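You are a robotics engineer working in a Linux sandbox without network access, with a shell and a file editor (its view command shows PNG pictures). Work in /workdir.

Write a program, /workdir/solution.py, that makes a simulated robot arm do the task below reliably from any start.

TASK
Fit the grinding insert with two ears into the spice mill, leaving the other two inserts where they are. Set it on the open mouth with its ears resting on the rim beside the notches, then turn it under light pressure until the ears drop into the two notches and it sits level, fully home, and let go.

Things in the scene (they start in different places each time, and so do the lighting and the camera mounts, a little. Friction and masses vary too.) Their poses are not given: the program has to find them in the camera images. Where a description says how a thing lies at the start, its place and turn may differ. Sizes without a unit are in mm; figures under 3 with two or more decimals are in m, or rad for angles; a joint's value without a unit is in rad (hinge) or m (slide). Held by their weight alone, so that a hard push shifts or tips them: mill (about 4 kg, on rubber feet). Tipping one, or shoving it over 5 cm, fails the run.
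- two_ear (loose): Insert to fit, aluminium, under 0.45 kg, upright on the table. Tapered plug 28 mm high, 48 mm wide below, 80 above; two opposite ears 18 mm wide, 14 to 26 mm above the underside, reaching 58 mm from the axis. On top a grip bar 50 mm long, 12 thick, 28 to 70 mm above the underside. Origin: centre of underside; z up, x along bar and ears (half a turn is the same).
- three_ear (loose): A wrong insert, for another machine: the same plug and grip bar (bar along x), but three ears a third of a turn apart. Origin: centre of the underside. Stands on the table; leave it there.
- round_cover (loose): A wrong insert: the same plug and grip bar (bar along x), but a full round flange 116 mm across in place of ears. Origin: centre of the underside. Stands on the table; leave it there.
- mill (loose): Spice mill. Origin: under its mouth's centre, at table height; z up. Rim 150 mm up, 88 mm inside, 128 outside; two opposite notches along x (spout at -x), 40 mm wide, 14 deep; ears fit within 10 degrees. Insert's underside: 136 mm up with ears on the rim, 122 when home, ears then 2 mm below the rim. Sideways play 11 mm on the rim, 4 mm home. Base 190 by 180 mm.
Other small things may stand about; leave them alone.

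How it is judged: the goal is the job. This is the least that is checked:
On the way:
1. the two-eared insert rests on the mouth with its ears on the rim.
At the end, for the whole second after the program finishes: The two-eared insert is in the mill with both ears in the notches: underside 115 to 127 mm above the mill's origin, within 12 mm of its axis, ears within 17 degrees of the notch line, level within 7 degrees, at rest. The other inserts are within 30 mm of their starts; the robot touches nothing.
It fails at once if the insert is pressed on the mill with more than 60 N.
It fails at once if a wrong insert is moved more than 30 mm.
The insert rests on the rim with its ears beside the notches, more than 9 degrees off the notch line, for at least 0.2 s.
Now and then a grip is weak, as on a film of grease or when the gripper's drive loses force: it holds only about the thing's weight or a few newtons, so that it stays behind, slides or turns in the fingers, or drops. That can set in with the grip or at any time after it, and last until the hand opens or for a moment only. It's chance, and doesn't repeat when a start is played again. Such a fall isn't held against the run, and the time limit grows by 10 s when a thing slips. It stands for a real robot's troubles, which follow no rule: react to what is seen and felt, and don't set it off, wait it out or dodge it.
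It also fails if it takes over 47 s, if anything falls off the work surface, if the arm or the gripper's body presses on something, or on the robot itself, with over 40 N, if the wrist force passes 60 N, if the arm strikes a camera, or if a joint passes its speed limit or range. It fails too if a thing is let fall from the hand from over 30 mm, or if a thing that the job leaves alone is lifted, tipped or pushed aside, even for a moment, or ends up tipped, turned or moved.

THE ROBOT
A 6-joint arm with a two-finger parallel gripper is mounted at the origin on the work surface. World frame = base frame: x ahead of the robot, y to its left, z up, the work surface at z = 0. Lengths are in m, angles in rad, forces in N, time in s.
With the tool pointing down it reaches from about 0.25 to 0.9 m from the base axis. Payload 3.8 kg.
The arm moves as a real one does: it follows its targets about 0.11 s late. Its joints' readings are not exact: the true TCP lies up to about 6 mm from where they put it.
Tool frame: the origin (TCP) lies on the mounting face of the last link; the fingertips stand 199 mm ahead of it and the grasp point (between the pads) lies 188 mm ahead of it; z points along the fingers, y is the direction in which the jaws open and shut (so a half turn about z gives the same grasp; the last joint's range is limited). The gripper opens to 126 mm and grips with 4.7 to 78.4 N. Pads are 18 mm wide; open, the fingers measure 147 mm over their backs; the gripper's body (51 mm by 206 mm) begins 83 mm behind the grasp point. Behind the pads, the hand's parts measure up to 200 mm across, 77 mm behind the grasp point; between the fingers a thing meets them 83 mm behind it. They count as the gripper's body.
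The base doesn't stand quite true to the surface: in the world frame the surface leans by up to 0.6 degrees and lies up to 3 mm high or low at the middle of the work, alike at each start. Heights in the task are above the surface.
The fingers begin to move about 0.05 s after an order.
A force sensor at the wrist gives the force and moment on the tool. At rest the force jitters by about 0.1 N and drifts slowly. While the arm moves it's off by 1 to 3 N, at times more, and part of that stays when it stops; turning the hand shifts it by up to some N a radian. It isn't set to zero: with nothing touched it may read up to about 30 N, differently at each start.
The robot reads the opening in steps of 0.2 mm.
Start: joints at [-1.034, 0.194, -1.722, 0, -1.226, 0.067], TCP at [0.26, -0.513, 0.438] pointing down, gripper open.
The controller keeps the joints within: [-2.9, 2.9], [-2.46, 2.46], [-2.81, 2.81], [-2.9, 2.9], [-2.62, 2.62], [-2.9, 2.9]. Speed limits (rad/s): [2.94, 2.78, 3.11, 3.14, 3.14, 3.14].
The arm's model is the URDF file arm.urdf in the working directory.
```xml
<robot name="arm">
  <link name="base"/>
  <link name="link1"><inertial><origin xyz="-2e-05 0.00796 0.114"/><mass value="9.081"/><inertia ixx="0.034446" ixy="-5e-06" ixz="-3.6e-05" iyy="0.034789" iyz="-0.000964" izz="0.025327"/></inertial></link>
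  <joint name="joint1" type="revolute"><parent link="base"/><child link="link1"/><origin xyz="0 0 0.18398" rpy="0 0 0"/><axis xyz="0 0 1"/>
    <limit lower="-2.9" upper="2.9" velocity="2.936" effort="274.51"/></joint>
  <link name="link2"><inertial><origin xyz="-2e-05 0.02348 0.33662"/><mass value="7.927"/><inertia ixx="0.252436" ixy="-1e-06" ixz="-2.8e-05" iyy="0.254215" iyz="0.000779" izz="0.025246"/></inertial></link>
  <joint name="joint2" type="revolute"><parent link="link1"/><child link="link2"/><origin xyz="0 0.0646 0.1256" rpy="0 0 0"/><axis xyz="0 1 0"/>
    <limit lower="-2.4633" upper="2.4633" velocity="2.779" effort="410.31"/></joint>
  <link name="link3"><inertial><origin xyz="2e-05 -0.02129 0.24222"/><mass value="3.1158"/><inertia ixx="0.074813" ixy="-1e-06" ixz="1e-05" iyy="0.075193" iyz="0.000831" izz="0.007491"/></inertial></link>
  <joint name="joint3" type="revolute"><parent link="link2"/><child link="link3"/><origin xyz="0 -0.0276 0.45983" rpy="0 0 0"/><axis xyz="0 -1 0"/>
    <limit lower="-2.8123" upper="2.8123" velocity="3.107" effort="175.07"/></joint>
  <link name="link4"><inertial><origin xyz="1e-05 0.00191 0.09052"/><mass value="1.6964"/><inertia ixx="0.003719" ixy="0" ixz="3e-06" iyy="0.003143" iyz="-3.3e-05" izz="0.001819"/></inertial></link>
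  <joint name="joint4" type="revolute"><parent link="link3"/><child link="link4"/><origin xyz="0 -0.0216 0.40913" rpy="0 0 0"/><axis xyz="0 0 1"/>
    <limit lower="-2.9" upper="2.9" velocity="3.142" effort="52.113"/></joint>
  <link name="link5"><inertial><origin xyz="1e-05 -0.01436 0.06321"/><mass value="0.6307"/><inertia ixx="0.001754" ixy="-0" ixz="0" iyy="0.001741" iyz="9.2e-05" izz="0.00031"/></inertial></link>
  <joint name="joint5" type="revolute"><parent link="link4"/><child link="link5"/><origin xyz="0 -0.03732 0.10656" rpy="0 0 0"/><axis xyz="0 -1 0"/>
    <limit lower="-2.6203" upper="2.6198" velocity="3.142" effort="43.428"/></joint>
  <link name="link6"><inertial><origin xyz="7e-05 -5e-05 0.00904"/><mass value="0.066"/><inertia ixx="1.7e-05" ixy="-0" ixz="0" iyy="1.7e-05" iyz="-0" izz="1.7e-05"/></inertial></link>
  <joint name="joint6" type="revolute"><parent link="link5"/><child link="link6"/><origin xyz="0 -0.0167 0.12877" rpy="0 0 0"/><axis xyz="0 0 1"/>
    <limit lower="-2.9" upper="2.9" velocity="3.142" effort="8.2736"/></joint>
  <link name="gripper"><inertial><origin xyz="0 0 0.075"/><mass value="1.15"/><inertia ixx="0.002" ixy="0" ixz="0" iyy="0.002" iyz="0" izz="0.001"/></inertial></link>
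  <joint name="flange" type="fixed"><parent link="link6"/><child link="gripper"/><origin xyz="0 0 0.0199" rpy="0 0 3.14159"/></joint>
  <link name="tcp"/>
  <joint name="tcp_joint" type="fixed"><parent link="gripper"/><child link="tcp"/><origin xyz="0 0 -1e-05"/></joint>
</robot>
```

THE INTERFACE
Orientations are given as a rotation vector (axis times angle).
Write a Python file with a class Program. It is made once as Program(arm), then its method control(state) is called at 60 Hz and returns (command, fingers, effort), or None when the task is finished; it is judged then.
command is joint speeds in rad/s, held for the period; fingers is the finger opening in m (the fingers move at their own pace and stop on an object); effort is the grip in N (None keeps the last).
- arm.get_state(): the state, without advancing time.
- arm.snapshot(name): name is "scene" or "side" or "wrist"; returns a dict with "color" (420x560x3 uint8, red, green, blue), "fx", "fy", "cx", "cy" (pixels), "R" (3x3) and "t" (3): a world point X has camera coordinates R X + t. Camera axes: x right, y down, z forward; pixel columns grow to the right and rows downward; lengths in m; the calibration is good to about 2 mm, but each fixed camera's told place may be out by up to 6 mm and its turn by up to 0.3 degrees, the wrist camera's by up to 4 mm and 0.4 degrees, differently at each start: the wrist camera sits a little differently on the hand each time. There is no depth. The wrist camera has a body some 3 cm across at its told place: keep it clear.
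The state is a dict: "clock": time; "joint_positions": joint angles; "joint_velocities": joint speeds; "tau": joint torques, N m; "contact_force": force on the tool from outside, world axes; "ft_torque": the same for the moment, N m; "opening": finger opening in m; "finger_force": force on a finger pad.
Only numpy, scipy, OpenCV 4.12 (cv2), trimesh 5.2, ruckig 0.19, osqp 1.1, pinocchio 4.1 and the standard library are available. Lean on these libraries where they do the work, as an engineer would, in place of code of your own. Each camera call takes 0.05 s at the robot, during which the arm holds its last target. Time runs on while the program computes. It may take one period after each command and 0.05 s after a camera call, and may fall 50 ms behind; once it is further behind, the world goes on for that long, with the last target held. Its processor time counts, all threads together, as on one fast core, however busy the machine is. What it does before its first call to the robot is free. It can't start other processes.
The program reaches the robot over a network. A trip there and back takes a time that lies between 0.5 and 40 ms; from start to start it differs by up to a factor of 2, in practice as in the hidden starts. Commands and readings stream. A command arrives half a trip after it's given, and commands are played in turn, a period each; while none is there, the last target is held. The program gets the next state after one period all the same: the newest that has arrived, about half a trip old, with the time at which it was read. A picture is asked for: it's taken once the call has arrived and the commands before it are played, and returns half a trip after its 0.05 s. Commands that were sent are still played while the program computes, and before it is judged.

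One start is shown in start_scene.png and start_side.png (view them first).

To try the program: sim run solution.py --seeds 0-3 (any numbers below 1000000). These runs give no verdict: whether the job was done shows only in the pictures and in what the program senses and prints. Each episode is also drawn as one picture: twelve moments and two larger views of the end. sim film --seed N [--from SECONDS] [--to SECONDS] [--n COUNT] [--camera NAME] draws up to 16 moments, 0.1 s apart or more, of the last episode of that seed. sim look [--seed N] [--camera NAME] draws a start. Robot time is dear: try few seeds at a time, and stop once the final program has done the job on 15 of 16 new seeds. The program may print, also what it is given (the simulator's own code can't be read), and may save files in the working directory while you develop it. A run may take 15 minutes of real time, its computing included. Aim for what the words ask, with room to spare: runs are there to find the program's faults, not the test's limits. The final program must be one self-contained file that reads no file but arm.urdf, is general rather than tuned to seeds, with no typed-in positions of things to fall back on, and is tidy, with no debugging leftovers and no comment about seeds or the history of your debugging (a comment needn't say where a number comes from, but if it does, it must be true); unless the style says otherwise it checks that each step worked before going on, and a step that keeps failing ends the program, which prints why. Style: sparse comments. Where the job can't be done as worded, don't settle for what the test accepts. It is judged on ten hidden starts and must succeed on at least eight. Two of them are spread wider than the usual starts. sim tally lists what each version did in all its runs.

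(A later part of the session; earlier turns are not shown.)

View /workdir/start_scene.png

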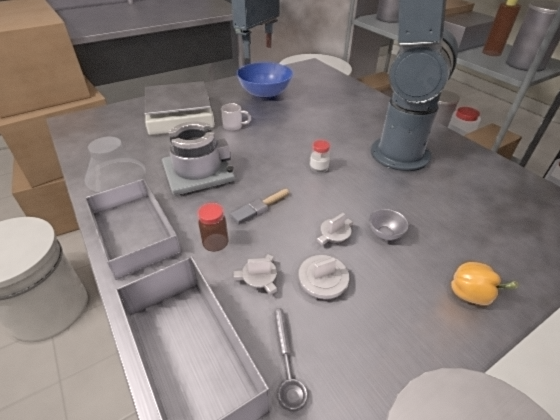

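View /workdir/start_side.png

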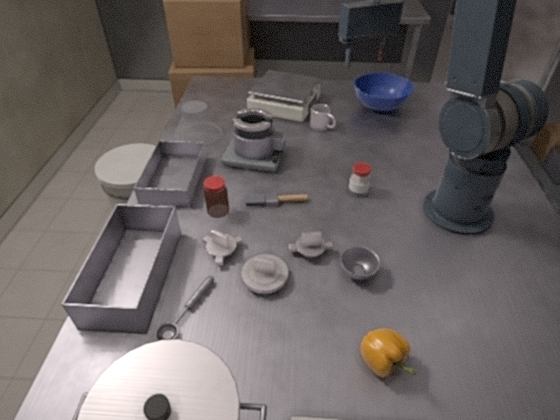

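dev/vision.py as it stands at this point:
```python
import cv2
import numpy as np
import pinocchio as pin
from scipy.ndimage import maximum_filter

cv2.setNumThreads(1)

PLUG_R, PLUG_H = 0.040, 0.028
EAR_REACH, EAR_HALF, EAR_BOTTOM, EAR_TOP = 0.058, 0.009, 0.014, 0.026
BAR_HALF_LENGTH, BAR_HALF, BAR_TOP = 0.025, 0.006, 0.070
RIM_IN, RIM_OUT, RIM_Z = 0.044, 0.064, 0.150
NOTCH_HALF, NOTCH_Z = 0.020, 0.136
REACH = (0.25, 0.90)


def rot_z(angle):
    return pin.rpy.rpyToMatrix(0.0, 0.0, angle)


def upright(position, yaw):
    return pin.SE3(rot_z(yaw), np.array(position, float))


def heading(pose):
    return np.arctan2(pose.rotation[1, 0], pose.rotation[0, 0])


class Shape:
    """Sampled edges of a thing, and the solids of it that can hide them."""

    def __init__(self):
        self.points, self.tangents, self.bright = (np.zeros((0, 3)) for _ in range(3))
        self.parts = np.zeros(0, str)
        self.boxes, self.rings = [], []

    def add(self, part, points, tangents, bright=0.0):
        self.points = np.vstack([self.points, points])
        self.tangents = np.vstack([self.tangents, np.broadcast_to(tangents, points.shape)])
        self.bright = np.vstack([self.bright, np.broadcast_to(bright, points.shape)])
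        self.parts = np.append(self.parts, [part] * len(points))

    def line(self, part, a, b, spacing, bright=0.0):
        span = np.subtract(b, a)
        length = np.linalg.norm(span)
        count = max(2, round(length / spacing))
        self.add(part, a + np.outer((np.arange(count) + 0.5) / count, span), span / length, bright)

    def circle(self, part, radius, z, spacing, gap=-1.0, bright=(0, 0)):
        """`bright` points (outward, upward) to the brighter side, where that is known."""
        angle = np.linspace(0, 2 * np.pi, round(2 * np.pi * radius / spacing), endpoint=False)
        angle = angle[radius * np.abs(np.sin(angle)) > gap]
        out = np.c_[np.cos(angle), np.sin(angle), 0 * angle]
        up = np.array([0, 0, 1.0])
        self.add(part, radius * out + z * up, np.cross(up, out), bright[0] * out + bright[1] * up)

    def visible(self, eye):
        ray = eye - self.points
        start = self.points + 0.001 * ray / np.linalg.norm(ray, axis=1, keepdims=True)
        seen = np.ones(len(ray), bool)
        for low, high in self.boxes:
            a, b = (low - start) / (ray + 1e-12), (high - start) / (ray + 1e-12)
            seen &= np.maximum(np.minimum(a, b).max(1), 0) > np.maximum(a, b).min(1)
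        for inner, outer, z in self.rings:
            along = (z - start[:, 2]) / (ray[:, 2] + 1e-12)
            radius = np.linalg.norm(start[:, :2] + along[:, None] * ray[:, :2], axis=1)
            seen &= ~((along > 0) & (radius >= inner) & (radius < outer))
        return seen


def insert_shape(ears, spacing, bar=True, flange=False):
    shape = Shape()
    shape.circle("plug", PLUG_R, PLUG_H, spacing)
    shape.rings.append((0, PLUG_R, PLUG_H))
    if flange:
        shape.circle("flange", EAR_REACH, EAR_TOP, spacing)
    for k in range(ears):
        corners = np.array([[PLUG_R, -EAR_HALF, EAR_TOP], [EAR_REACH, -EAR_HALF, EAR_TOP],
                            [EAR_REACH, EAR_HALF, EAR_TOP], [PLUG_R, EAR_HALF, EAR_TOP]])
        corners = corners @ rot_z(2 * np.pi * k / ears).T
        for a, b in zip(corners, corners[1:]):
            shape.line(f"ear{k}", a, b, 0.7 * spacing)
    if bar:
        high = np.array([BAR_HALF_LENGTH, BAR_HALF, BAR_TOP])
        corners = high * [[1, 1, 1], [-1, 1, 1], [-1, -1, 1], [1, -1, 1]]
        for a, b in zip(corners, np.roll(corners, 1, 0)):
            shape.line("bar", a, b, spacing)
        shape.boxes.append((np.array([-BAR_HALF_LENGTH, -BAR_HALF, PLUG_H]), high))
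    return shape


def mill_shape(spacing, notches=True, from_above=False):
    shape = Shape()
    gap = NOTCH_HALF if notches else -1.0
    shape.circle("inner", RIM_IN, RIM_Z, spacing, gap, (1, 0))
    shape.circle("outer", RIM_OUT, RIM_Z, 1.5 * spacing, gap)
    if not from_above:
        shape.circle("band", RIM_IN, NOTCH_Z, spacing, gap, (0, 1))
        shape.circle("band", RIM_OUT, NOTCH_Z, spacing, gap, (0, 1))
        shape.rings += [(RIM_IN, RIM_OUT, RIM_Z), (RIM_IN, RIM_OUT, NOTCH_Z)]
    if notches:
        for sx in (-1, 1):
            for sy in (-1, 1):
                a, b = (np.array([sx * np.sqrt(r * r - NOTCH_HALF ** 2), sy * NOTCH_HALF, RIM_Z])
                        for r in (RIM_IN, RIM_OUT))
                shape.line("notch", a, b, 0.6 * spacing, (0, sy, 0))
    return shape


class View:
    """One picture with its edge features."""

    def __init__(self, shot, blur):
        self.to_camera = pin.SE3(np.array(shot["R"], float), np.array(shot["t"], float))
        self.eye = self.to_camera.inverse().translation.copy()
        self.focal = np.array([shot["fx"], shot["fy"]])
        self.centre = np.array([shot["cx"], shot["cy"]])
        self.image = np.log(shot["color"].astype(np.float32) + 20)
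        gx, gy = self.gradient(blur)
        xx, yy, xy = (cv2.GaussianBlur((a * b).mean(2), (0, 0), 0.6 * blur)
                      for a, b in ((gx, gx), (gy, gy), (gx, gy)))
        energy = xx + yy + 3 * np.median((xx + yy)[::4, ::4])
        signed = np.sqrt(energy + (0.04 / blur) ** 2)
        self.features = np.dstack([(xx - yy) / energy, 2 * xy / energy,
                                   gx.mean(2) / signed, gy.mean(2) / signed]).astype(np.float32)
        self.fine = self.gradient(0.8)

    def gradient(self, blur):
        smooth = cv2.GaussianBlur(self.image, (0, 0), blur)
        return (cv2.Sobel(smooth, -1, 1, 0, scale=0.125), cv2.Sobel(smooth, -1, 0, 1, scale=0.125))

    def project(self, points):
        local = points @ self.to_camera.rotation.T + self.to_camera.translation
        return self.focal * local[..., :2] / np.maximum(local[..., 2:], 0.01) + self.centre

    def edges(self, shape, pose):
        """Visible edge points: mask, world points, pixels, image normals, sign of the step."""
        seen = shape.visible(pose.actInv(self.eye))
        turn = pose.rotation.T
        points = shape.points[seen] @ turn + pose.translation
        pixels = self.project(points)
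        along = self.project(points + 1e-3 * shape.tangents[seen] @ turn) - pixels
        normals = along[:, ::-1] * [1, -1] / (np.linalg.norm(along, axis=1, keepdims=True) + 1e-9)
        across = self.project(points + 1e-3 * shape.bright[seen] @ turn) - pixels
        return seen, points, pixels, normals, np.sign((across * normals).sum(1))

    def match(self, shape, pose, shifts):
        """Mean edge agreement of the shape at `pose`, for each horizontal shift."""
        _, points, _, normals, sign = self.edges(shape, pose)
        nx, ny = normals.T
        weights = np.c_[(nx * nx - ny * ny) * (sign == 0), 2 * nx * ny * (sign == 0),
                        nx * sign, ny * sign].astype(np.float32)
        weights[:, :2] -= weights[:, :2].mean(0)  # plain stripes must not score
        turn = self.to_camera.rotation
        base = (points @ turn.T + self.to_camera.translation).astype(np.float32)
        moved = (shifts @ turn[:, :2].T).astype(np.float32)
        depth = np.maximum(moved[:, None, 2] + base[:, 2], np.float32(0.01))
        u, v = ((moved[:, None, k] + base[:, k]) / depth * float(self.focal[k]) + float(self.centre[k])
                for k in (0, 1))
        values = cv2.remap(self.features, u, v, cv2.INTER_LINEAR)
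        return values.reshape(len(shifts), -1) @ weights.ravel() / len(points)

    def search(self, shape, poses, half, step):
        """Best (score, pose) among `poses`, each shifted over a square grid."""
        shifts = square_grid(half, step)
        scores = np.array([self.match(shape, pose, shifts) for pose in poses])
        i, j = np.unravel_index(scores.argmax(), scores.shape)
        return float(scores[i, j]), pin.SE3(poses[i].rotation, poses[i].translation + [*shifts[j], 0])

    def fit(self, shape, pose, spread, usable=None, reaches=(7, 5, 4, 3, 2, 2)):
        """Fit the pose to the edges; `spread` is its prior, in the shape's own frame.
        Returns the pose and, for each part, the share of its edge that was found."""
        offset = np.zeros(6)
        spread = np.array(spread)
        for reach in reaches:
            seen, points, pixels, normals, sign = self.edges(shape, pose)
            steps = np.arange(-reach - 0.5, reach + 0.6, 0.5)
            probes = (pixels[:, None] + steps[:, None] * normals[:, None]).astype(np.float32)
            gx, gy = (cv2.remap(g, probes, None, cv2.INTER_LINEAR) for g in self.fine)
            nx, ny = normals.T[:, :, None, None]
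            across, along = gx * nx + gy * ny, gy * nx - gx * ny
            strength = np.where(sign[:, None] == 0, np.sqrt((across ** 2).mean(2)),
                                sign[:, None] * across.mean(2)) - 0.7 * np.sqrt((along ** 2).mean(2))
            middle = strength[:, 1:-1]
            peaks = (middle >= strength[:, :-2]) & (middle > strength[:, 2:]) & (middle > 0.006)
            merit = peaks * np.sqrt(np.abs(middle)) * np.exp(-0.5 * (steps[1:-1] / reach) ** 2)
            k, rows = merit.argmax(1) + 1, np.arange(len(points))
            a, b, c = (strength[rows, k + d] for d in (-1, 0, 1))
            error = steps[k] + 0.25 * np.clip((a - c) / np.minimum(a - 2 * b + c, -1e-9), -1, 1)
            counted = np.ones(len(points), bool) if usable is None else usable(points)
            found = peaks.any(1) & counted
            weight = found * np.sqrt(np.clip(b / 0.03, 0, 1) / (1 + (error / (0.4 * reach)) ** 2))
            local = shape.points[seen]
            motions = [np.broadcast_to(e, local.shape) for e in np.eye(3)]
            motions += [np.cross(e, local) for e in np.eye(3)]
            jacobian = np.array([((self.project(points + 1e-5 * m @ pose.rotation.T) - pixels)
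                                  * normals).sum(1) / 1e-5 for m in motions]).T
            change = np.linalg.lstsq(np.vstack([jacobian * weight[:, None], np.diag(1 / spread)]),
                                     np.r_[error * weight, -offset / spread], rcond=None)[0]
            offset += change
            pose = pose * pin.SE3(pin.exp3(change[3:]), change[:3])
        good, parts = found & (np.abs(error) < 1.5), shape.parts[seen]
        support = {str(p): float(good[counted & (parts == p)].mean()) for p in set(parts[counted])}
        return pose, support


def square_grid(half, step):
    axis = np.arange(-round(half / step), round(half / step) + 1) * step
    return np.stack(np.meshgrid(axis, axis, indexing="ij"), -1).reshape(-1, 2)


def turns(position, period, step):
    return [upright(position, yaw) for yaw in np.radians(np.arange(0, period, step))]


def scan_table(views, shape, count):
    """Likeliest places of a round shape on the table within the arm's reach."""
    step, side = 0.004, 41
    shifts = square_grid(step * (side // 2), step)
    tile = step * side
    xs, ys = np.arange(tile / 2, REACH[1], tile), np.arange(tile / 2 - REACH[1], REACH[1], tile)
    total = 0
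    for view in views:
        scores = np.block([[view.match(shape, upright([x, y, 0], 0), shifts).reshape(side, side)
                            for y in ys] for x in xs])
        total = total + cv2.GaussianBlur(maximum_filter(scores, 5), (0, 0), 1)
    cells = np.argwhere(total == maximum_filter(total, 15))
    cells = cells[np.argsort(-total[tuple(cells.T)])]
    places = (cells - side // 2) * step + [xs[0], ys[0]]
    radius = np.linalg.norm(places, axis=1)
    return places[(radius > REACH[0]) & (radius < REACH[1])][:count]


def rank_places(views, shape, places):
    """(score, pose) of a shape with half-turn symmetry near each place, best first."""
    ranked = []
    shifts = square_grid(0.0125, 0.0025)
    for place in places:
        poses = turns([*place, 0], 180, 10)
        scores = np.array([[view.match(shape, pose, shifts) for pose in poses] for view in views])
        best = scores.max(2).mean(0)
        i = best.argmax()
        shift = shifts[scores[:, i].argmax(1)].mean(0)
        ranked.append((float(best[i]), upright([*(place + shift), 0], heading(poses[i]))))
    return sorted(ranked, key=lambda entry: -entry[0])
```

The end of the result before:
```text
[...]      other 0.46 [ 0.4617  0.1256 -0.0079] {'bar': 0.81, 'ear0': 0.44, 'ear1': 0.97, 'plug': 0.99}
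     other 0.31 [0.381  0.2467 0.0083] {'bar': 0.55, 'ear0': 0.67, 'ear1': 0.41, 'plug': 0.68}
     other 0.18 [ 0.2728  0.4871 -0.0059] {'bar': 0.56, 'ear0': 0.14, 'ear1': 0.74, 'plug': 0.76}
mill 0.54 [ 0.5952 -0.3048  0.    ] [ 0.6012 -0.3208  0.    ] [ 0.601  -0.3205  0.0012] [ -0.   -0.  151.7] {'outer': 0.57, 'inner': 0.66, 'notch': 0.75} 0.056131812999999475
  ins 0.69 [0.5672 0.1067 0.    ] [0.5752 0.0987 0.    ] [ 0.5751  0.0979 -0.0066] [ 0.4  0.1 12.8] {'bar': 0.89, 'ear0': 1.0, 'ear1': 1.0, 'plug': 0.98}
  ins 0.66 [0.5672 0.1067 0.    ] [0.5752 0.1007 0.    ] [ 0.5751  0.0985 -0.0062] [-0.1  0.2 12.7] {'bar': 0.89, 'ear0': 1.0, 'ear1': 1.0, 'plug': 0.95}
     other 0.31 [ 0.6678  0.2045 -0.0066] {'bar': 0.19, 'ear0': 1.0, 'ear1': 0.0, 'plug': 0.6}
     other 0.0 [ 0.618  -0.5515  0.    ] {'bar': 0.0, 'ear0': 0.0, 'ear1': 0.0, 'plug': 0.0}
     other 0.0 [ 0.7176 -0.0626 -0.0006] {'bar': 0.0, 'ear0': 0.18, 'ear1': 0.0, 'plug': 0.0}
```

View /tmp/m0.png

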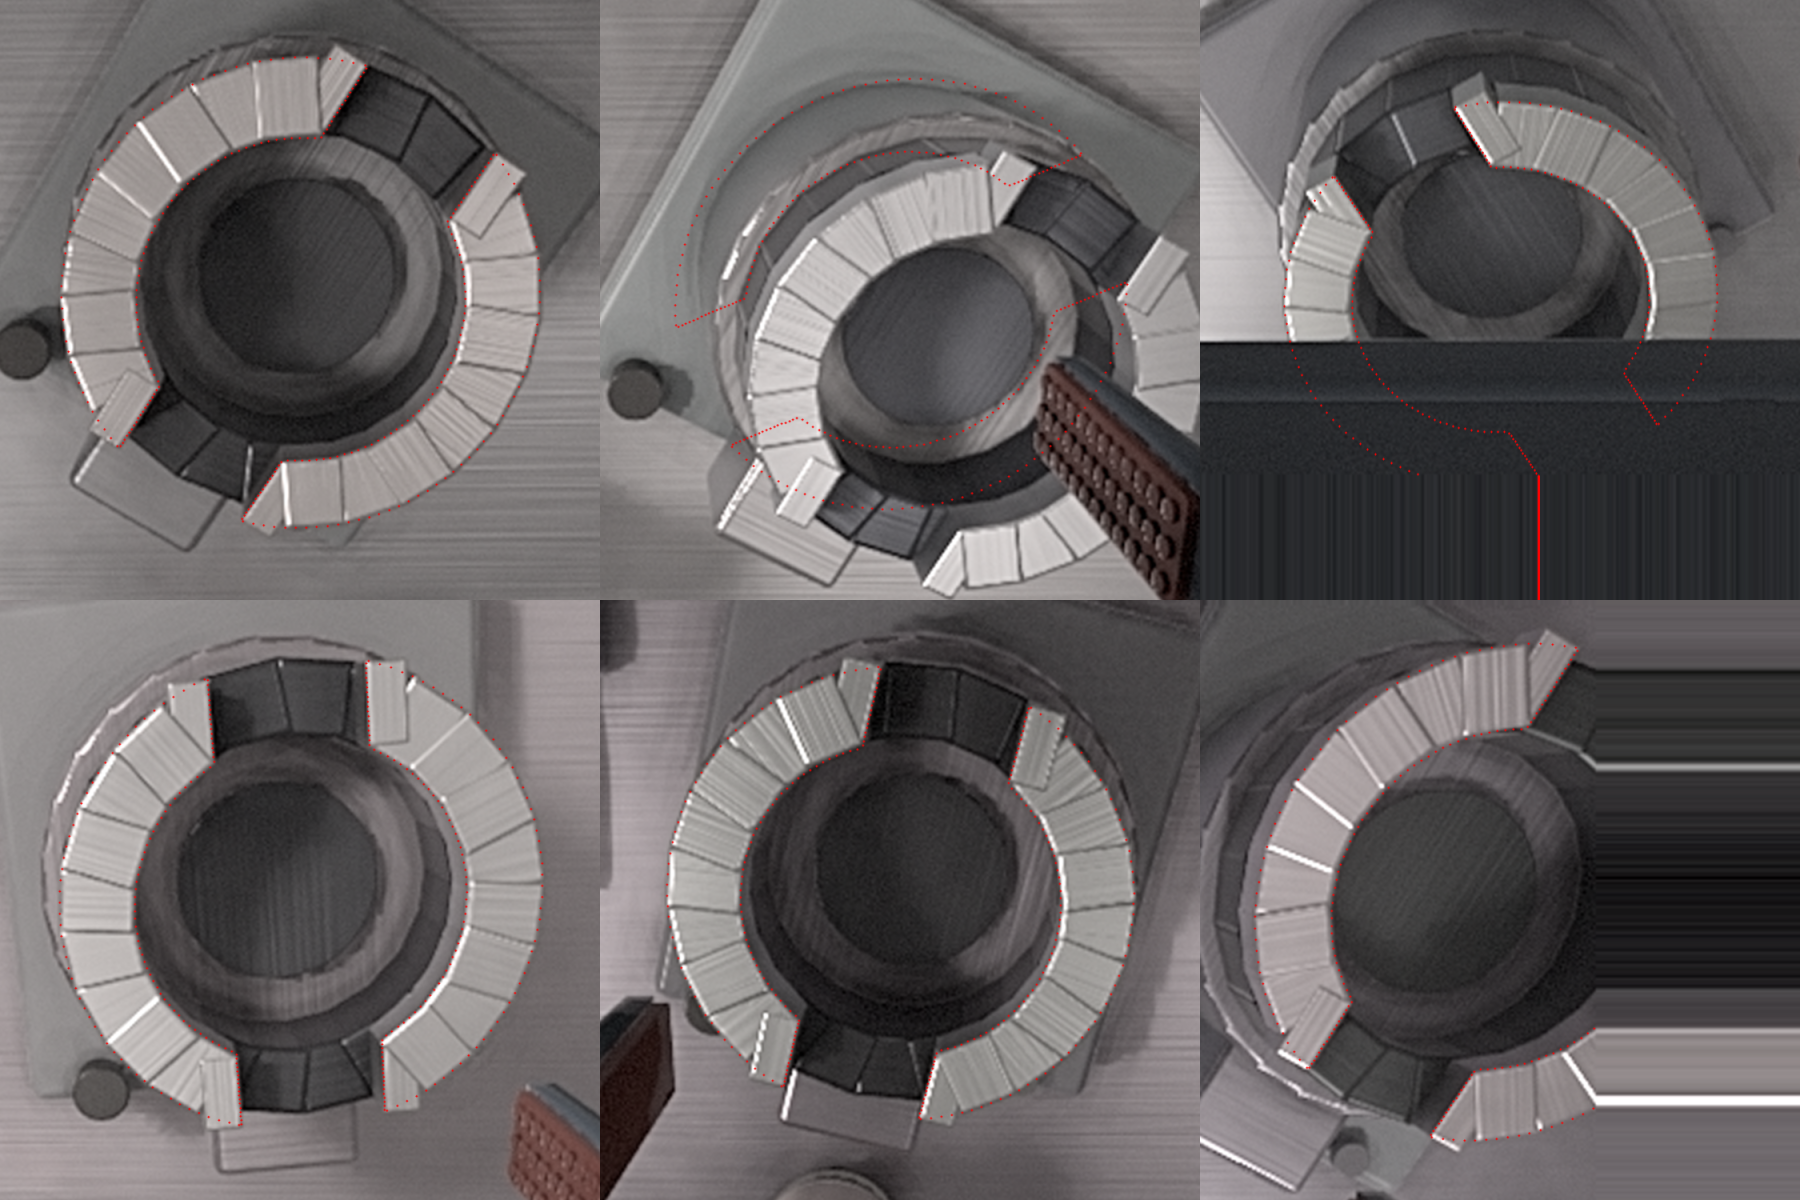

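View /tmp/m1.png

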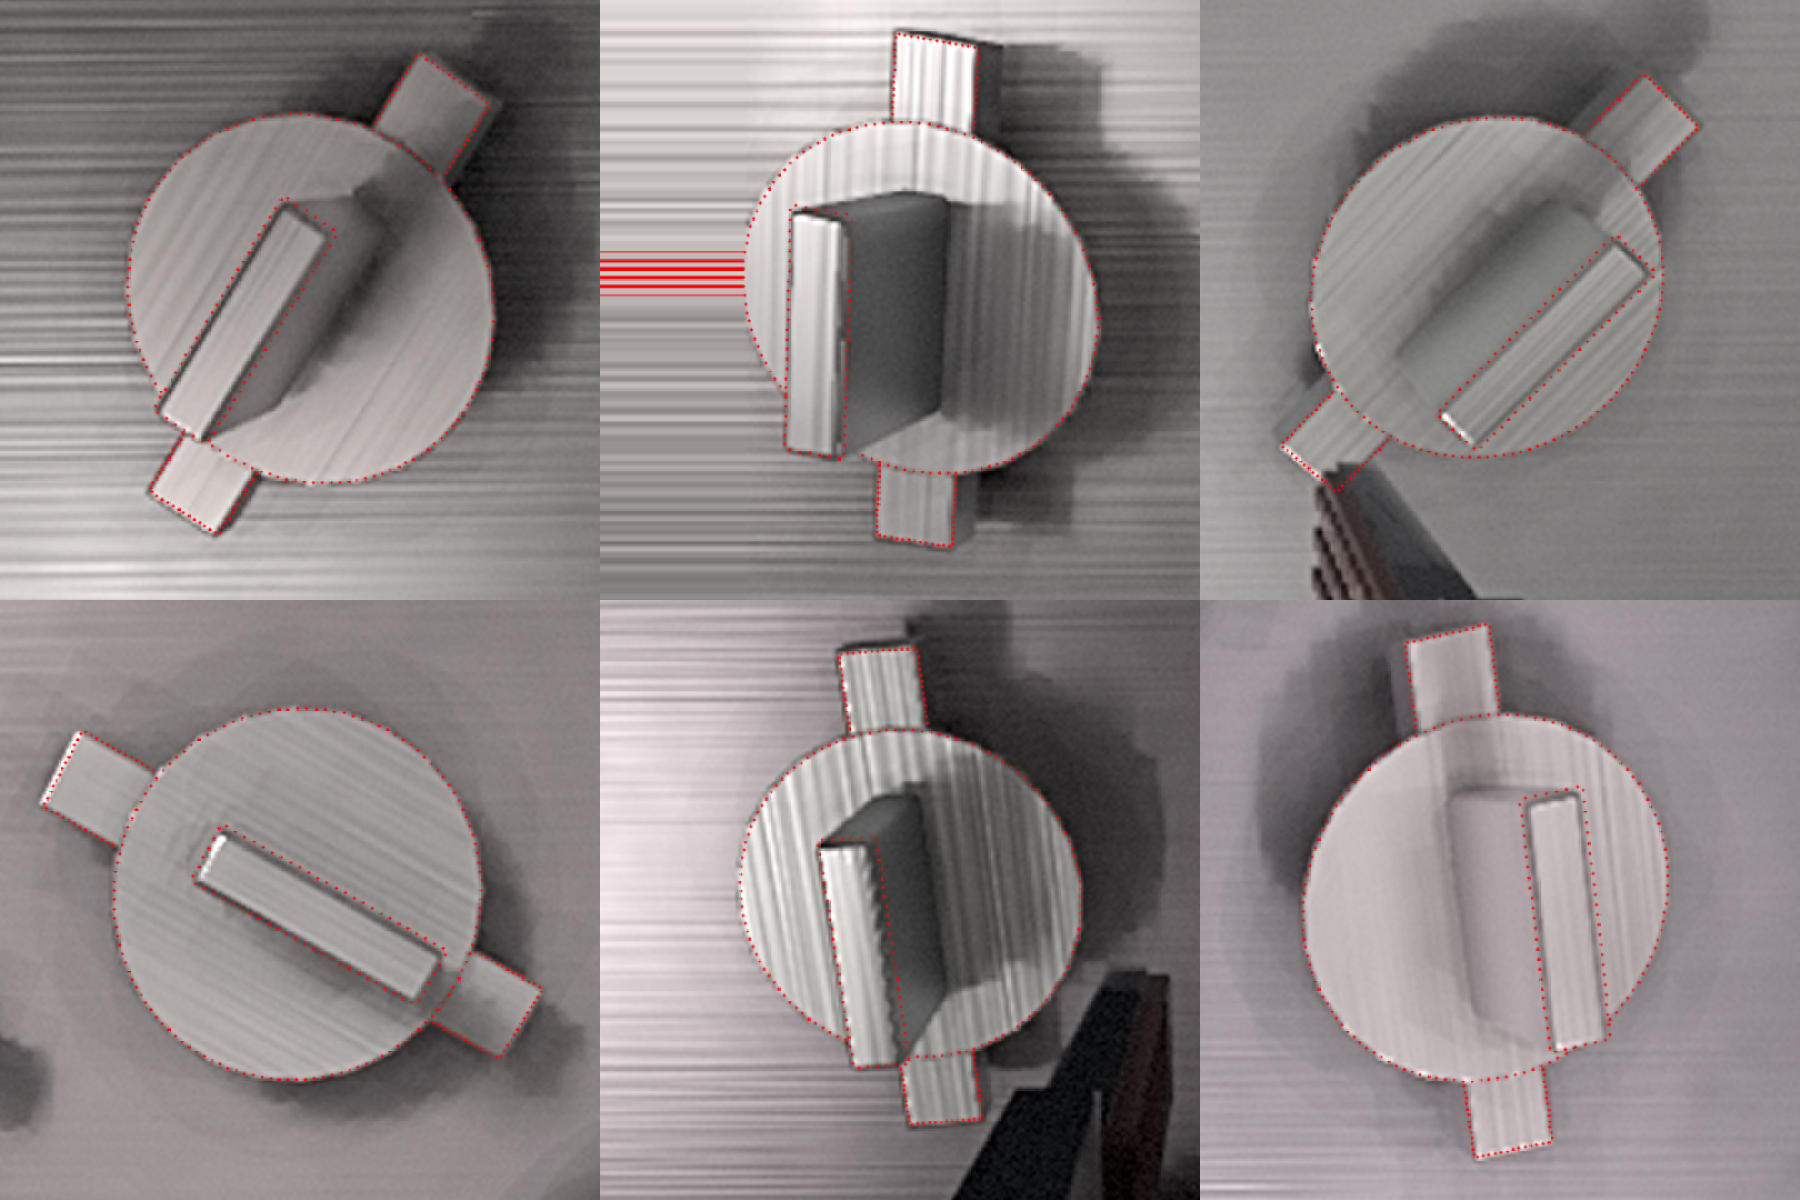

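```bash
cd /workdir; cat > dev/control.py <<'E'


class Failure(Exception):
    """The job cannot go on."""


class Setback(Exception):
    """A step did not work; the insert has to be found and gripped anew."""


def hand_frame(hand):
    """Frame at the grasp point, z up, for hand coordinates (x, y, z, yaw, pitch)."""
    return pin.SE3(pin.rpy.rpyToMatrix(0.0, hand[4], hand[3]), np.array(hand[:3]))


def nearest_half_turn(yaw, reference):
    return reference + (yaw - reference + np.pi / 2) % np.pi - np.pi / 2


def easy_yaw(pose):
    """Hand yaw along the thing's x axis that keeps the last joint near mid-range."""
    return nearest_half_turn(heading(pose), np.arctan2(pose.translation[1], pose.translation[0]))


def tilt(pose):
    return np.arccos(np.clip(pose.rotation[2, 2], -1, 1))


class Robot:
    """Cartesian motion and sensing. Motions are generators that yield joint speeds."""

    def __init__(self, arm):
        self.model = pin.buildModelFromUrdf("arm.urdf")
        self.data = self.model.createData()
        self.tcp = self.model.getFrameId("tcp")
        self.arm = arm
        self.forces = deque(maxlen=3)
        self.sense(arm.get_state())
        self.target = np.array(self.state["joint_positions"], float)
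        frame = self.frame()
        self.hand = np.r_[frame.translation, heading(frame), 0.0]
        self.fingers = WIDE_OPEN
        self.tare()

    def sense(self, state):
        self.state = state
        self.forces.append(np.array(state["contact_force"]))

    def tare(self):
        self.bias = np.mean(self.forces, 0)

    def force(self):
        return np.mean(self.forces, 0) - self.bias

    def tcp_pose(self, joints):
        pin.framesForwardKinematics(self.model, self.data, np.array(joints))
        return self.data.oMf[self.tcp].copy()

    def frame(self):
        return self.tcp_pose(self.state["joint_positions"]) * TCP_TO_HAND

    def step(self, hand):
        goal = hand_frame(hand) * TCP_TO_HAND.inverse()
        joints = self.target.copy()
        for _ in range(2):
            pose = self.tcp_pose(joints)
            error = np.r_[goal.translation - pose.translation, pin.log3(goal.rotation @ pose.rotation.T)]
            jacobian = pin.computeFrameJacobian(self.model, self.data, joints, self.tcp,
                                                pin.LOCAL_WORLD_ALIGNED)
            joints += jacobian.T @ np.linalg.solve(jacobian @ jacobian.T + 1e-6 * np.eye(6), error)
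        if np.any(np.abs(joints) > self.model.upperPositionLimit - 0.03):
            raise Failure("the move would leave a joint's range")
        speeds = (joints - self.target) / DT
        speeds /= max(1.0, np.max(np.abs(speeds) / (0.8 * self.model.velocityLimit)))
        self.target += speeds * DT
        self.hand = np.array(hand)
        return speeds

    def wait(self, seconds):
        for _ in range(round(seconds / DT)):
            yield np.zeros(6)

    def move(self, goal, speed=0.6, accel=1.5, stop=None, settle=0.3):
        """Straight move; brakes and returns False if `stop()` comes true on the way."""
        planner, plan, out = ruckig.Ruckig(5, DT), ruckig.InputParameter(5), ruckig.OutputParameter(5)
        plan.current_position, plan.target_position = list(self.hand), list(goal)
        plan.max_velocity = [speed] * 3 + [1.5, 0.8]
        plan.max_acceleration = [accel] * 3 + [5.0, 3.0]
        plan.max_jerk = [8 * a for a in plan.max_acceleration]
        plan.synchronization = ruckig.Synchronization.Phase
        result, arrived = ruckig.Result.Working, True
        while result == ruckig.Result.Working:
            if arrived and stop is not None and stop():
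                plan.control_interface, arrived = ruckig.ControlInterface.Velocity, False
            result = planner.update(plan, out)
            out.pass_to_input(plan)
            yield self.step(out.new_position)
        yield from self.wait(settle)
        return arrived

    def rise_to(self, z, **options):
        return self.move([*self.hand[:2], max(z, self.hand[2]), *self.hand[3:]], **options)

    def touch_down(self, floor, speed, force):
        """Lower until the upward force is felt (True) or the grasp point is at `floor`."""
        while self.force()[2] < force:
            if self.hand[2] <= floor:
                return False
            yield self.step(self.hand - [0, 0, speed * DT, 0, 0])
        return True

    def set_fingers(self, opening):
        self.fingers = opening
        recent = deque(maxlen=6)
        yield from self.wait(0.15)
        for _ in range(round(2.0 / DT)):
            recent.append(self.state["opening"])
            if len(recent) == recent.maxlen and np.ptp(recent) < 0.0005:
                break
            yield np.zeros(6)


class Program:
    def __init__(self, arm):
        self.rough_insert, self.fine_insert = insert_shape(2, 0.005), insert_shape(2, 0.002)
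        self.rough_mill, self.fine_mill = mill_shape(0.006, from_above=True), mill_shape(0.002, from_above=True)
        self.arm = arm
        self.robot = Robot(arm)
        self.mill = self.held = None
        self.steps = self.job()

    def control(self, state):
        self.robot.sense(state)
        try:
            return next(self.steps), self.robot.fingers, GRIP_FORCE
        except StopIteration:
            self.say("done: the insert is home")
        except Failure as reason:
            self.say(f"giving up: {reason}")
        return None

    def say(self, text):
        print(f"{self.robot.state['clock']:5.1f} s  {text}")

    def job(self):
        views = self.fixed_views()
        guesses = insert_guesses(views)
        yield from self.find_mill(views)
        insert = yield from self.find_insert(guesses)
        for _ in range(ATTEMPTS):
            try:
                if self.on_mill(insert):
                    yield from self.grip(insert)
                else:
                    yield from self.grip(insert)
                    yield from self.carry()
                yield from self.set_on_rim()
                yield from self.turn_home()
            except Setback as reason:
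                self.say(f"setback: {reason}")
            yield from self.let_go()
            insert = yield from self.find_again()
            if self.is_home(insert):
                return
        raise Failure(f"the insert is not home after {ATTEMPTS} attempts")

    # Looking

    def fixed_views(self):
        return [View(self.arm.snapshot(name), 0.9) for name in ("scene", "side")]

    def wrist_view(self):
        return View(self.arm.snapshot("wrist"), 1.6)

    def in_plain_view(self, view):
        """Test for world points that the hand does not hide from the wrist camera."""
        frame = self.robot.frame()
        gap = self.robot.state["opening"] / 2
        boxes = [([-0.03, -0.11, 0.075], [0.03, 0.11, 0.15])]
        for side in (-1, 1):
            for half, thick, bottom in ((0.012, 0.013, -0.014), (0.016, 0.028, 0.03)):
                near, far = sorted([side * (gap - 0.003), side * (gap + thick)])
                boxes.append(([-half, near, bottom], [half, far, 0.08]))

        def usable(points):
            inside = np.all((view.project(points) > 3) & (view.project(points) < view.size - 4), axis=1)
            local = (points - frame.translation) @ frame.rotation
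            return inside & clear_of(boxes, local, frame.actInv(view.eye))
        return usable

    def hover(self, pose, z, yaw, back=0.04):
        """Go where the wrist camera sees `pose` just ahead of the fingers."""
        place = pose.translation[:2] - back * np.array([np.cos(yaw), np.sin(yaw)])
        yield from self.robot.move([*place, z, yaw, 0.0])

    def find_mill(self, views):
        places = scan_table(views, mill_shape(0.014, notches=False), 4)
        for _, guess in rank_places(views, mill_shape(0.007), places)[:2]:
            for z, half in ((0.28, 0.045), (0.24, 0.012)):
                yield from self.hover(guess, z, easy_yaw(guess))
                view = self.wrist_view()
                score, guess = view.search(self.rough_mill, turns(guess.translation, 180, 6), half, 0.002)
                guess, support = view.fit(self.fine_mill, guess, LEVEL_SPREAD, self.in_plain_view(view))
                self.debug("mill", guess, score, support)
                if score < 0.45 or min(support.values(), default=0) < 0.55:
                    break
            else:
                self.mill = guess
                return
        raise Failure("the mill was not found")

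    def look_for_insert(self, guess, half):
        """Pose of the two-eared insert standing near `guess`, or None."""
        view = self.wrist_view()
        score, pose = view.search(self.rough_insert, turns(guess.translation, 180, 6), half, 0.002)
        spread = LOOSE_SPREAD if self.on_mill(pose) else LEVEL_SPREAD
        pose, support = view.fit(self.fine_insert, pose, spread, self.in_plain_view(view))
        self.debug("insert", pose, score, support)
        whole = min(support.get(part, 0) for part in ("plug", "ear0", "ear1")) > 0.65
        return pose if whole and score > 0.3 else None

    def find_insert(self, guesses):
        for guess in guesses:
            yield from self.robot.rise_to(TRAVEL_Z, settle=0)
            yield from self.hover(guess, TRAVEL_Z, easy_yaw(guess))
            pose = self.look_for_insert(guess, 0.04)
            if pose is not None:
                return pose
        raise Failure("the two-eared insert was not found standing upright")

    def find_again(self):
        guess = self.last_seen
        z = max(guess.translation[2], 0) + 0.13
        yield from self.robot.rise_to(z - 0.04, settle=0)
        yield from self.hover(guess, max(z, self.robot.hand[2]), self.robot.hand[3])
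        pose = self.look_for_insert(guess, 0.04)
        if pose is None:
            pose = yield from self.find_insert(insert_guesses(self.fixed_views()))
        return pose

    def look_in_hand(self):
        """Measure how the insert sits between the fingers."""
        self.check_grip()
        view, frame = self.wrist_view(), self.robot.frame()
        poses = [frame * pin.SE3(pin.rpy.rpyToMatrix(0.0, pitch, 0.0), np.array([0, 0, -slide]))
                 * self.held for slide in np.arange(-0.008, 0.03, 0.004) for pitch in np.radians(np.arange(-12, 13, 6))]
        score, pose = view.search(self.rough_insert, poses, 0.008, 0.002)
        pose, support = view.fit(self.fine_insert, pose, HELD_SPREAD, self.in_plain_view(view))
        self.debug("held", frame.inverse() * pose, score, support)
        if support.get("plug", 0) < 0.6:
            raise Setback("the insert is not seen in the hand")
        self.held = frame.inverse() * pose
        self.last_seen = pose

    def on_mill(self, pose):
        return np.linalg.norm(pose.translation[:2] - self.mill.translation[:2]) < 0.03

    def is_home(self, pose):
        relative = self.mill.inverse() * pose
        self.debug("final", relative, 0, {})
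        return (np.linalg.norm(relative.translation[:2]) < 0.009
                and abs(relative.translation[2] - HOME_Z) < 0.007
                and abs(nearest_half_turn(heading(relative), 0)) < np.radians(13)
                and tilt(relative) < np.radians(5))

    # Handling

    def empty(self):
        return self.robot.state["opening"] < BAR_HALF

    def check_grip(self):
        if self.empty():
            raise Setback("the insert slipped out of the fingers")

    def hand_for(self, position, yaw):
        """Hand coordinates that put the held insert level at `position`."""
        pitch = -pin.rpy.matrixToRpy(self.held.rotation)[1]
        offset = pin.rpy.rpyToMatrix(0.0, pitch, yaw) @ self.held.translation
        return np.r_[position - offset, yaw, pitch]

    def over_mill(self, z, yaw):
        return self.hand_for(self.mill.act(np.array([0, 0, z])), yaw)

    def grip(self, insert):
        robot = self.robot
        robot.fingers = PART_OPEN
        self.last_seen = insert
        yaw = nearest_half_turn(heading(insert), easy_yaw(self.mill)) if self.on_mill(insert) else easy_yaw(insert)
        yield from self.hover(insert, insert.translation[2] + 0.11, yaw, back=0.03)
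        insert = self.look_for_insert(insert, 0.01)
        if insert is None:
            raise Setback("the insert was not seen from close by")
        self.last_seen = insert
        goal = np.r_[insert.act(np.array([0, 0, GRIP_Z])), nearest_half_turn(heading(insert), yaw), 0.0]
        yield from robot.move(goal + [0, 0, 0.05, 0, 0], settle=0)
        robot.tare()
        yield from robot.move(goal + [0, 0, 0.008, 0, 0], 0.08, stop=lambda: robot.force()[2] > 8, settle=0)
        if (yield from robot.touch_down(goal[2], 0.02, 6)):
            yield from robot.rise_to(robot.hand[2] + 0.006, settle=0)
        yield from robot.set_fingers(0.0)
        if abs(robot.state["opening"] - 2 * BAR_HALF) > 0.004:
            raise Setback("the fingers did not close on the grip bar")
        self.held = upright([0, 0, -GRIP_Z], 0)
        self.look_in_hand()

    def carry(self):
        robot = self.robot
        yaw = easy_yaw(self.mill)
        yaw += START_OFFSET * np.sign(robot.hand[3] - yaw)
        yield from robot.rise_to(robot.hand[2] + 0.02, accel=0.5)
        self.look_in_hand()
        goal = self.over_mill(CARRY_Z, yaw)
        yield from robot.rise_to(goal[2], speed=0.25, accel=0.6, stop=self.empty, settle=0)
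        self.check_grip()
        yield from robot.move(goal, 0.35, 0.7, stop=self.empty)
        self.last_seen = upright([*robot.hand[:2], 0], robot.hand[3])
        self.look_in_hand()
        yield from robot.move(self.over_mill(RIM_REST_Z + 0.012, yaw), 0.08, 0.6, stop=lambda: self.empty())

    def set_on_rim(self):
        robot = self.robot
        self.last_seen = self.mill * upright([0, 0, RIM_REST_Z], 0)
        robot.tare()
        floor = self.over_mill(RIM_REST_Z - 0.025, robot.hand[3])[2]
        if not (yield from robot.touch_down(floor, 0.012, 4)):
            raise Setback("the rim was not felt")
        for _ in range(round(0.6 / DT)):
            yield self.press(0.0)
        self.debug("rim", self.mill.inverse() * robot.frame() * self.held, robot.force()[2], {})
        self.check_grip()

    def press(self, turn):
        """One step of light downward pressure, giving way sideways, turning by `turn`."""
        robot = self.robot
        force = robot.force()
        sink = np.clip(PRESS_GAIN * (PRESS_FORCE - force[2]), -0.02, 0.02)
        if force[2] < 0.3 * PRESS_FORCE:
            sink = 0.012
        sideways = np.clip(PRESS_GAIN * (force[:2] - np.clip(force[:2], -4, 4)), -0.005, 0.005)
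        return robot.step(robot.hand + [*(sideways * DT), -sink * DT, turn, 0])

    def turn_home(self):
        robot = self.robot
        notch = nearest_half_turn(heading(self.mill), robot.hand[3])
        rim_z = robot.frame().translation[2]
        pressed = 0.0
        for _ in range(round(6 / DT)):
            self.check_grip()
            left = notch - robot.hand[3]
            yield self.press(np.clip(left, -TURN_RATE * DT, TURN_RATE * DT))
            at_rest = abs(left) < 1e-3 and robot.force()[2] > 0.6 * PRESS_FORCE
            pressed = pressed + DT if at_rest else 0.0
            if pressed > 0.4:
                break
        drop = rim_z - robot.frame().translation[2]
        self.last_seen = self.mill * upright([0, 0, HOME_Z], 0)
        self.say(f"turned to the notches, dropped {1000 * drop:.1f} mm")

    def let_go(self):
        yield from self.robot.set_fingers(PART_OPEN)

    def debug(self, *a):
        pass
E
cat > dev/log.py <<'E'

import pickle as _pk, time as _tm, traceback as _tb
np.set_printoptions(precision=4,suppress=True)
_P=Program
class _Arm:
    def __init__(s,a): s.a=a; s.shots=[]; s.p=None
    def get_state(s): return s.a.get_state()
    def snapshot(s,n):
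        c=s.a.snapshot(n); d=dict(c); d['name']=n; d['state']=s.p.robot.state; s.shots.append(d); return c
class Program(_P):
    def __init__(s,arm):
        s._a=_Arm(arm); s._a.p=s; s._log=[]; s._dbg=[]; super().__init__(s._a)
    def debug(s,name,pose,score,sup):
        s._dbg.append((name,len(s._a.shots)-1,pose.homogeneous.copy()))
        s.say(f"  {name} {(pose.translation*1000).round(1)} {np.degrees(pin.rpy.matrixToRpy(pose.rotation)).round(1)} {score:.2f} "+' '.join(f'{k}={v:.2f}' for k,v in sorted(sup.items())))
    def control(s,st):
        try: r=super().control(st)
        except Exception: print(_tb.format_exc()); r=None
        s._log.append((st,s.robot.hand.copy(),s.robot.frame().translation.copy(),s.robot.force(),s.robot.fingers))
        if r is None:
            f=f'data/run_{_tm.time_ns()%10**13//1000}.pkl'; print(f); _pk.dump((s._a.shots,s._log,s._dbg),open(f,'wb'))
        return r
E
python3 - <<'E'
s=open('dev/vision.py').read()
s=s.replace("import cv2\n","from collections import deque\n\nimport cv2\n").replace("import pinocchio as pin\n","import pinocchio as pin\nimport ruckig\n")
s=s.replace("REACH = (0.25, 0.90)\n","""RIM_REST_Z, HOME_Z = 0.136, 0.122
BEVEL = 0.0003

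DT = 1 / 60
REACH = (0.25, 0.90)
TCP_TO_HAND = pin.SE3(np.diag([1.0, -1.0, -1.0]), np.array([0.0, 0.0, 0.188]))
WIDE_OPEN, PART_OPEN = 0.126, 0.045
GRIP_FORCE = 45.0
GRIP_Z = 0.046
CARRY_Z = 0.175
TRAVEL_Z = 0.22
START_OFFSET = np.radians(35)
TURN_RATE = 0.35
PRESS_FORCE, PRESS_GAIN = 8.0, 0.0003
ATTEMPTS = 4

LEVEL_SPREAD = (0.01, 0.01, 0.01, 0.003, 0.003, 0.1)
LOOSE_SPREAD = (0.01, 0.01, 0.01, 0.05, 0.05, 0.1)
HELD_SPREAD = (0.01, 0.005, 0.01, 0.003, 0.1, 0.01)
""")
s=s.replace("""        seen = np.ones(len(ray), bool)
        for low, high in self.boxes:
            a, b = (low - start) / (ray + 1e-12), (high - start) / (ray + 1e-12)
            seen &= np.maximum(np.minimum(a, b).max(1), 0) > np.maximum(a, b).min(1)
""","""        seen = clear_of(self.boxes, start, eye)
""")
s=s.replace('''class Shape:''','''def clear_of(boxes, points, eye):
    """Which points are seen from `eye` past all the (low, high) boxes."""
    ray = eye - points + 1e-12
    seen = np.ones(len(points), bool)
    for low, high in boxes:
        a, b = (low - points) / ray, (high - points) / ray
        seen &= np.maximum(np.minimum(a, b).max(1), 0) > np.maximum(a, b).min(1)
    return seen


class Shape:''')
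s=s.replace('shape.circle("plug", PLUG_R, PLUG_H','shape.circle("plug", PLUG_R - BEVEL, PLUG_H')
s=s.replace("shape.rings.append((0, PLUG_R, PLUG_H))","shape.rings.append((0, PLUG_R - BEVEL, PLUG_H))")
s=s.replace("        self.image =","        self.size = np.array(shot[\"color\"].shape[1::-1])\n        self.image =")
s+='''

def insert_guesses(views):
    places = scan_table(views, insert_shape(0, 0.009, bar=False), 24)
    return [pose for _, pose in rank_places(views, insert_shape(2, 0.006), places)[:4]]
'''
open('dev/vision.py','w').write(s)
E
cat dev/vision.py dev/control.py dev/log.py > dev/try.py; sim run dev/try.py --seeds 0-1
```

```text
seed 0: ran (21.95 s, 0.7 s of it while the program computed)
  peaks (forces smoothed over 0.04 s; joint_speed as a share of its limit): {'wrist_N': 11.88, 'joint_speed': 0.5}
  printed:
      2.0 s    mill [ 566.3 -182.3    3.7] [ -0.1   0.  147.2] 0.69 inner=0.93 notch=1.00 outer=0.85
      2.9 s    mill [ 566.  -182.3    3.7] [ -0.1   0.  147.2] 0.63 inner=0.89 notch=0.96 outer=0.78
      4.7 s    insert [579.4 338.3  -1.1] [ -0.   -0.  144.5] 0.72 bar=0.85 ear0=0.97 ear1=1.00 plug=0.98
      5.8 s    insert [578.1 338.1  -0.9] [ -0.2   0.1 144.6] 0.71 bar=0.98 ear0=0.85 ear1=1.00 plug=0.98
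      7.8 s    held [ -0.1  -1.3 -47.9] [ 0.1 -2.1  0.3] 0.47 bar=0.56 ear0=0.92 plug=0.93
      8.7 s    held [ -0.6  -1.2 -48.2] [ 0.2 -1.8  0.1] 0.49 bar=0.56 ear0=0.87 plug=0.94
     12.3 s    held [  0.   -1.  -49.2] [ 0.2 -2.9  0.5] 0.52 bar=0.50 ear0=0.85 plug=0.88
     15.3 s    rim [ -1.2  -0.6 132.7] [  0.3  -0.1 145.5] 11.26 
     18.8 s  turned to the notches, dropped 16.1 mm
     20.5 s    insert [ 568.7 -185.1  125.1] [ -0.2   0.7 147.1] 0.63 bar=0.84 ear0=1.00 ear1=1.00 plug=0.99
     20.5 s    final [ -3.8   0.8 121.4] [-0.1  0.7 -0.1] 0.00 
     20.5 s  done: the insert is home
    data/run_4472502641.pkl
seed 1: ran (20.6 s, 0.68 s of it while the program computed)
  peaks (forces smoothed over 0.04 s; joint_speed as a share of its limit): {'wrist_N': 10.05, 'joint_speed': 0.8}
  printed:
      2.4 s    mill [ 443.1 -200.8    2.9] [ 0.   0.  31.4] 0.80 inner=0.97 notch=0.99 outer=0.85
      3.3 s    mill [ 442.9 -200.6    2.2] [ 0.1  0.  31.5] 0.75 inner=0.80 notch=0.94 outer=0.82
      4.9 s    insert [522.7 134.8  -2.4] [ -0.1  -0.  138.5] 0.65 bar=0.84 ear0=0.95 ear1=1.00 plug=0.94
      6.0 s    insert [522.  135.4  -2.2] [  0.   -0.  138.9] 0.64 bar=0.97 ear0=0.82 ear1=1.00 plug=0.98
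      7.9 s    held [ -5.1   2.6 -46. ] [-0.1  7.8  0.2] 0.57 bar=0.91 ear0=1.00 plug=0.91
      8.8 s    held [ -5.1   2.5 -46.2] [-0.2  7.2  0.3] 0.55 bar=0.68 ear0=1.00 plug=0.86
     12.0 s    held [ -5.1   2.3 -42.3] [-0.1  9.4  1.1] 0.52 bar=0.79 ear0=0.97 plug=0.86
     14.0 s    rim [  1.1  -1.8 144.9] [ -0.4  -0.3 -34. ] 12.86 
     17.3 s  turned to the notches, dropped 16.4 mm
     19.2 s    insert [ 442.  -201.4  122.8] [-0.1  0.4 31.9] 0.74 bar=0.55 ear0=1.00 ear1=0.97 plug=0.98
     19.2 s    final [ -1.2  -0.1 120.6] [-0.2  0.4  0.4] 0.00 
     19.2 s  done: the insert is home
    data/run_4470980284.pkl
seed 0 drawn, picture: /workdir/pics/film_9_0.png
seed 1 drawn, picture: /workdir/pics/film_9_1.png
2 run
```

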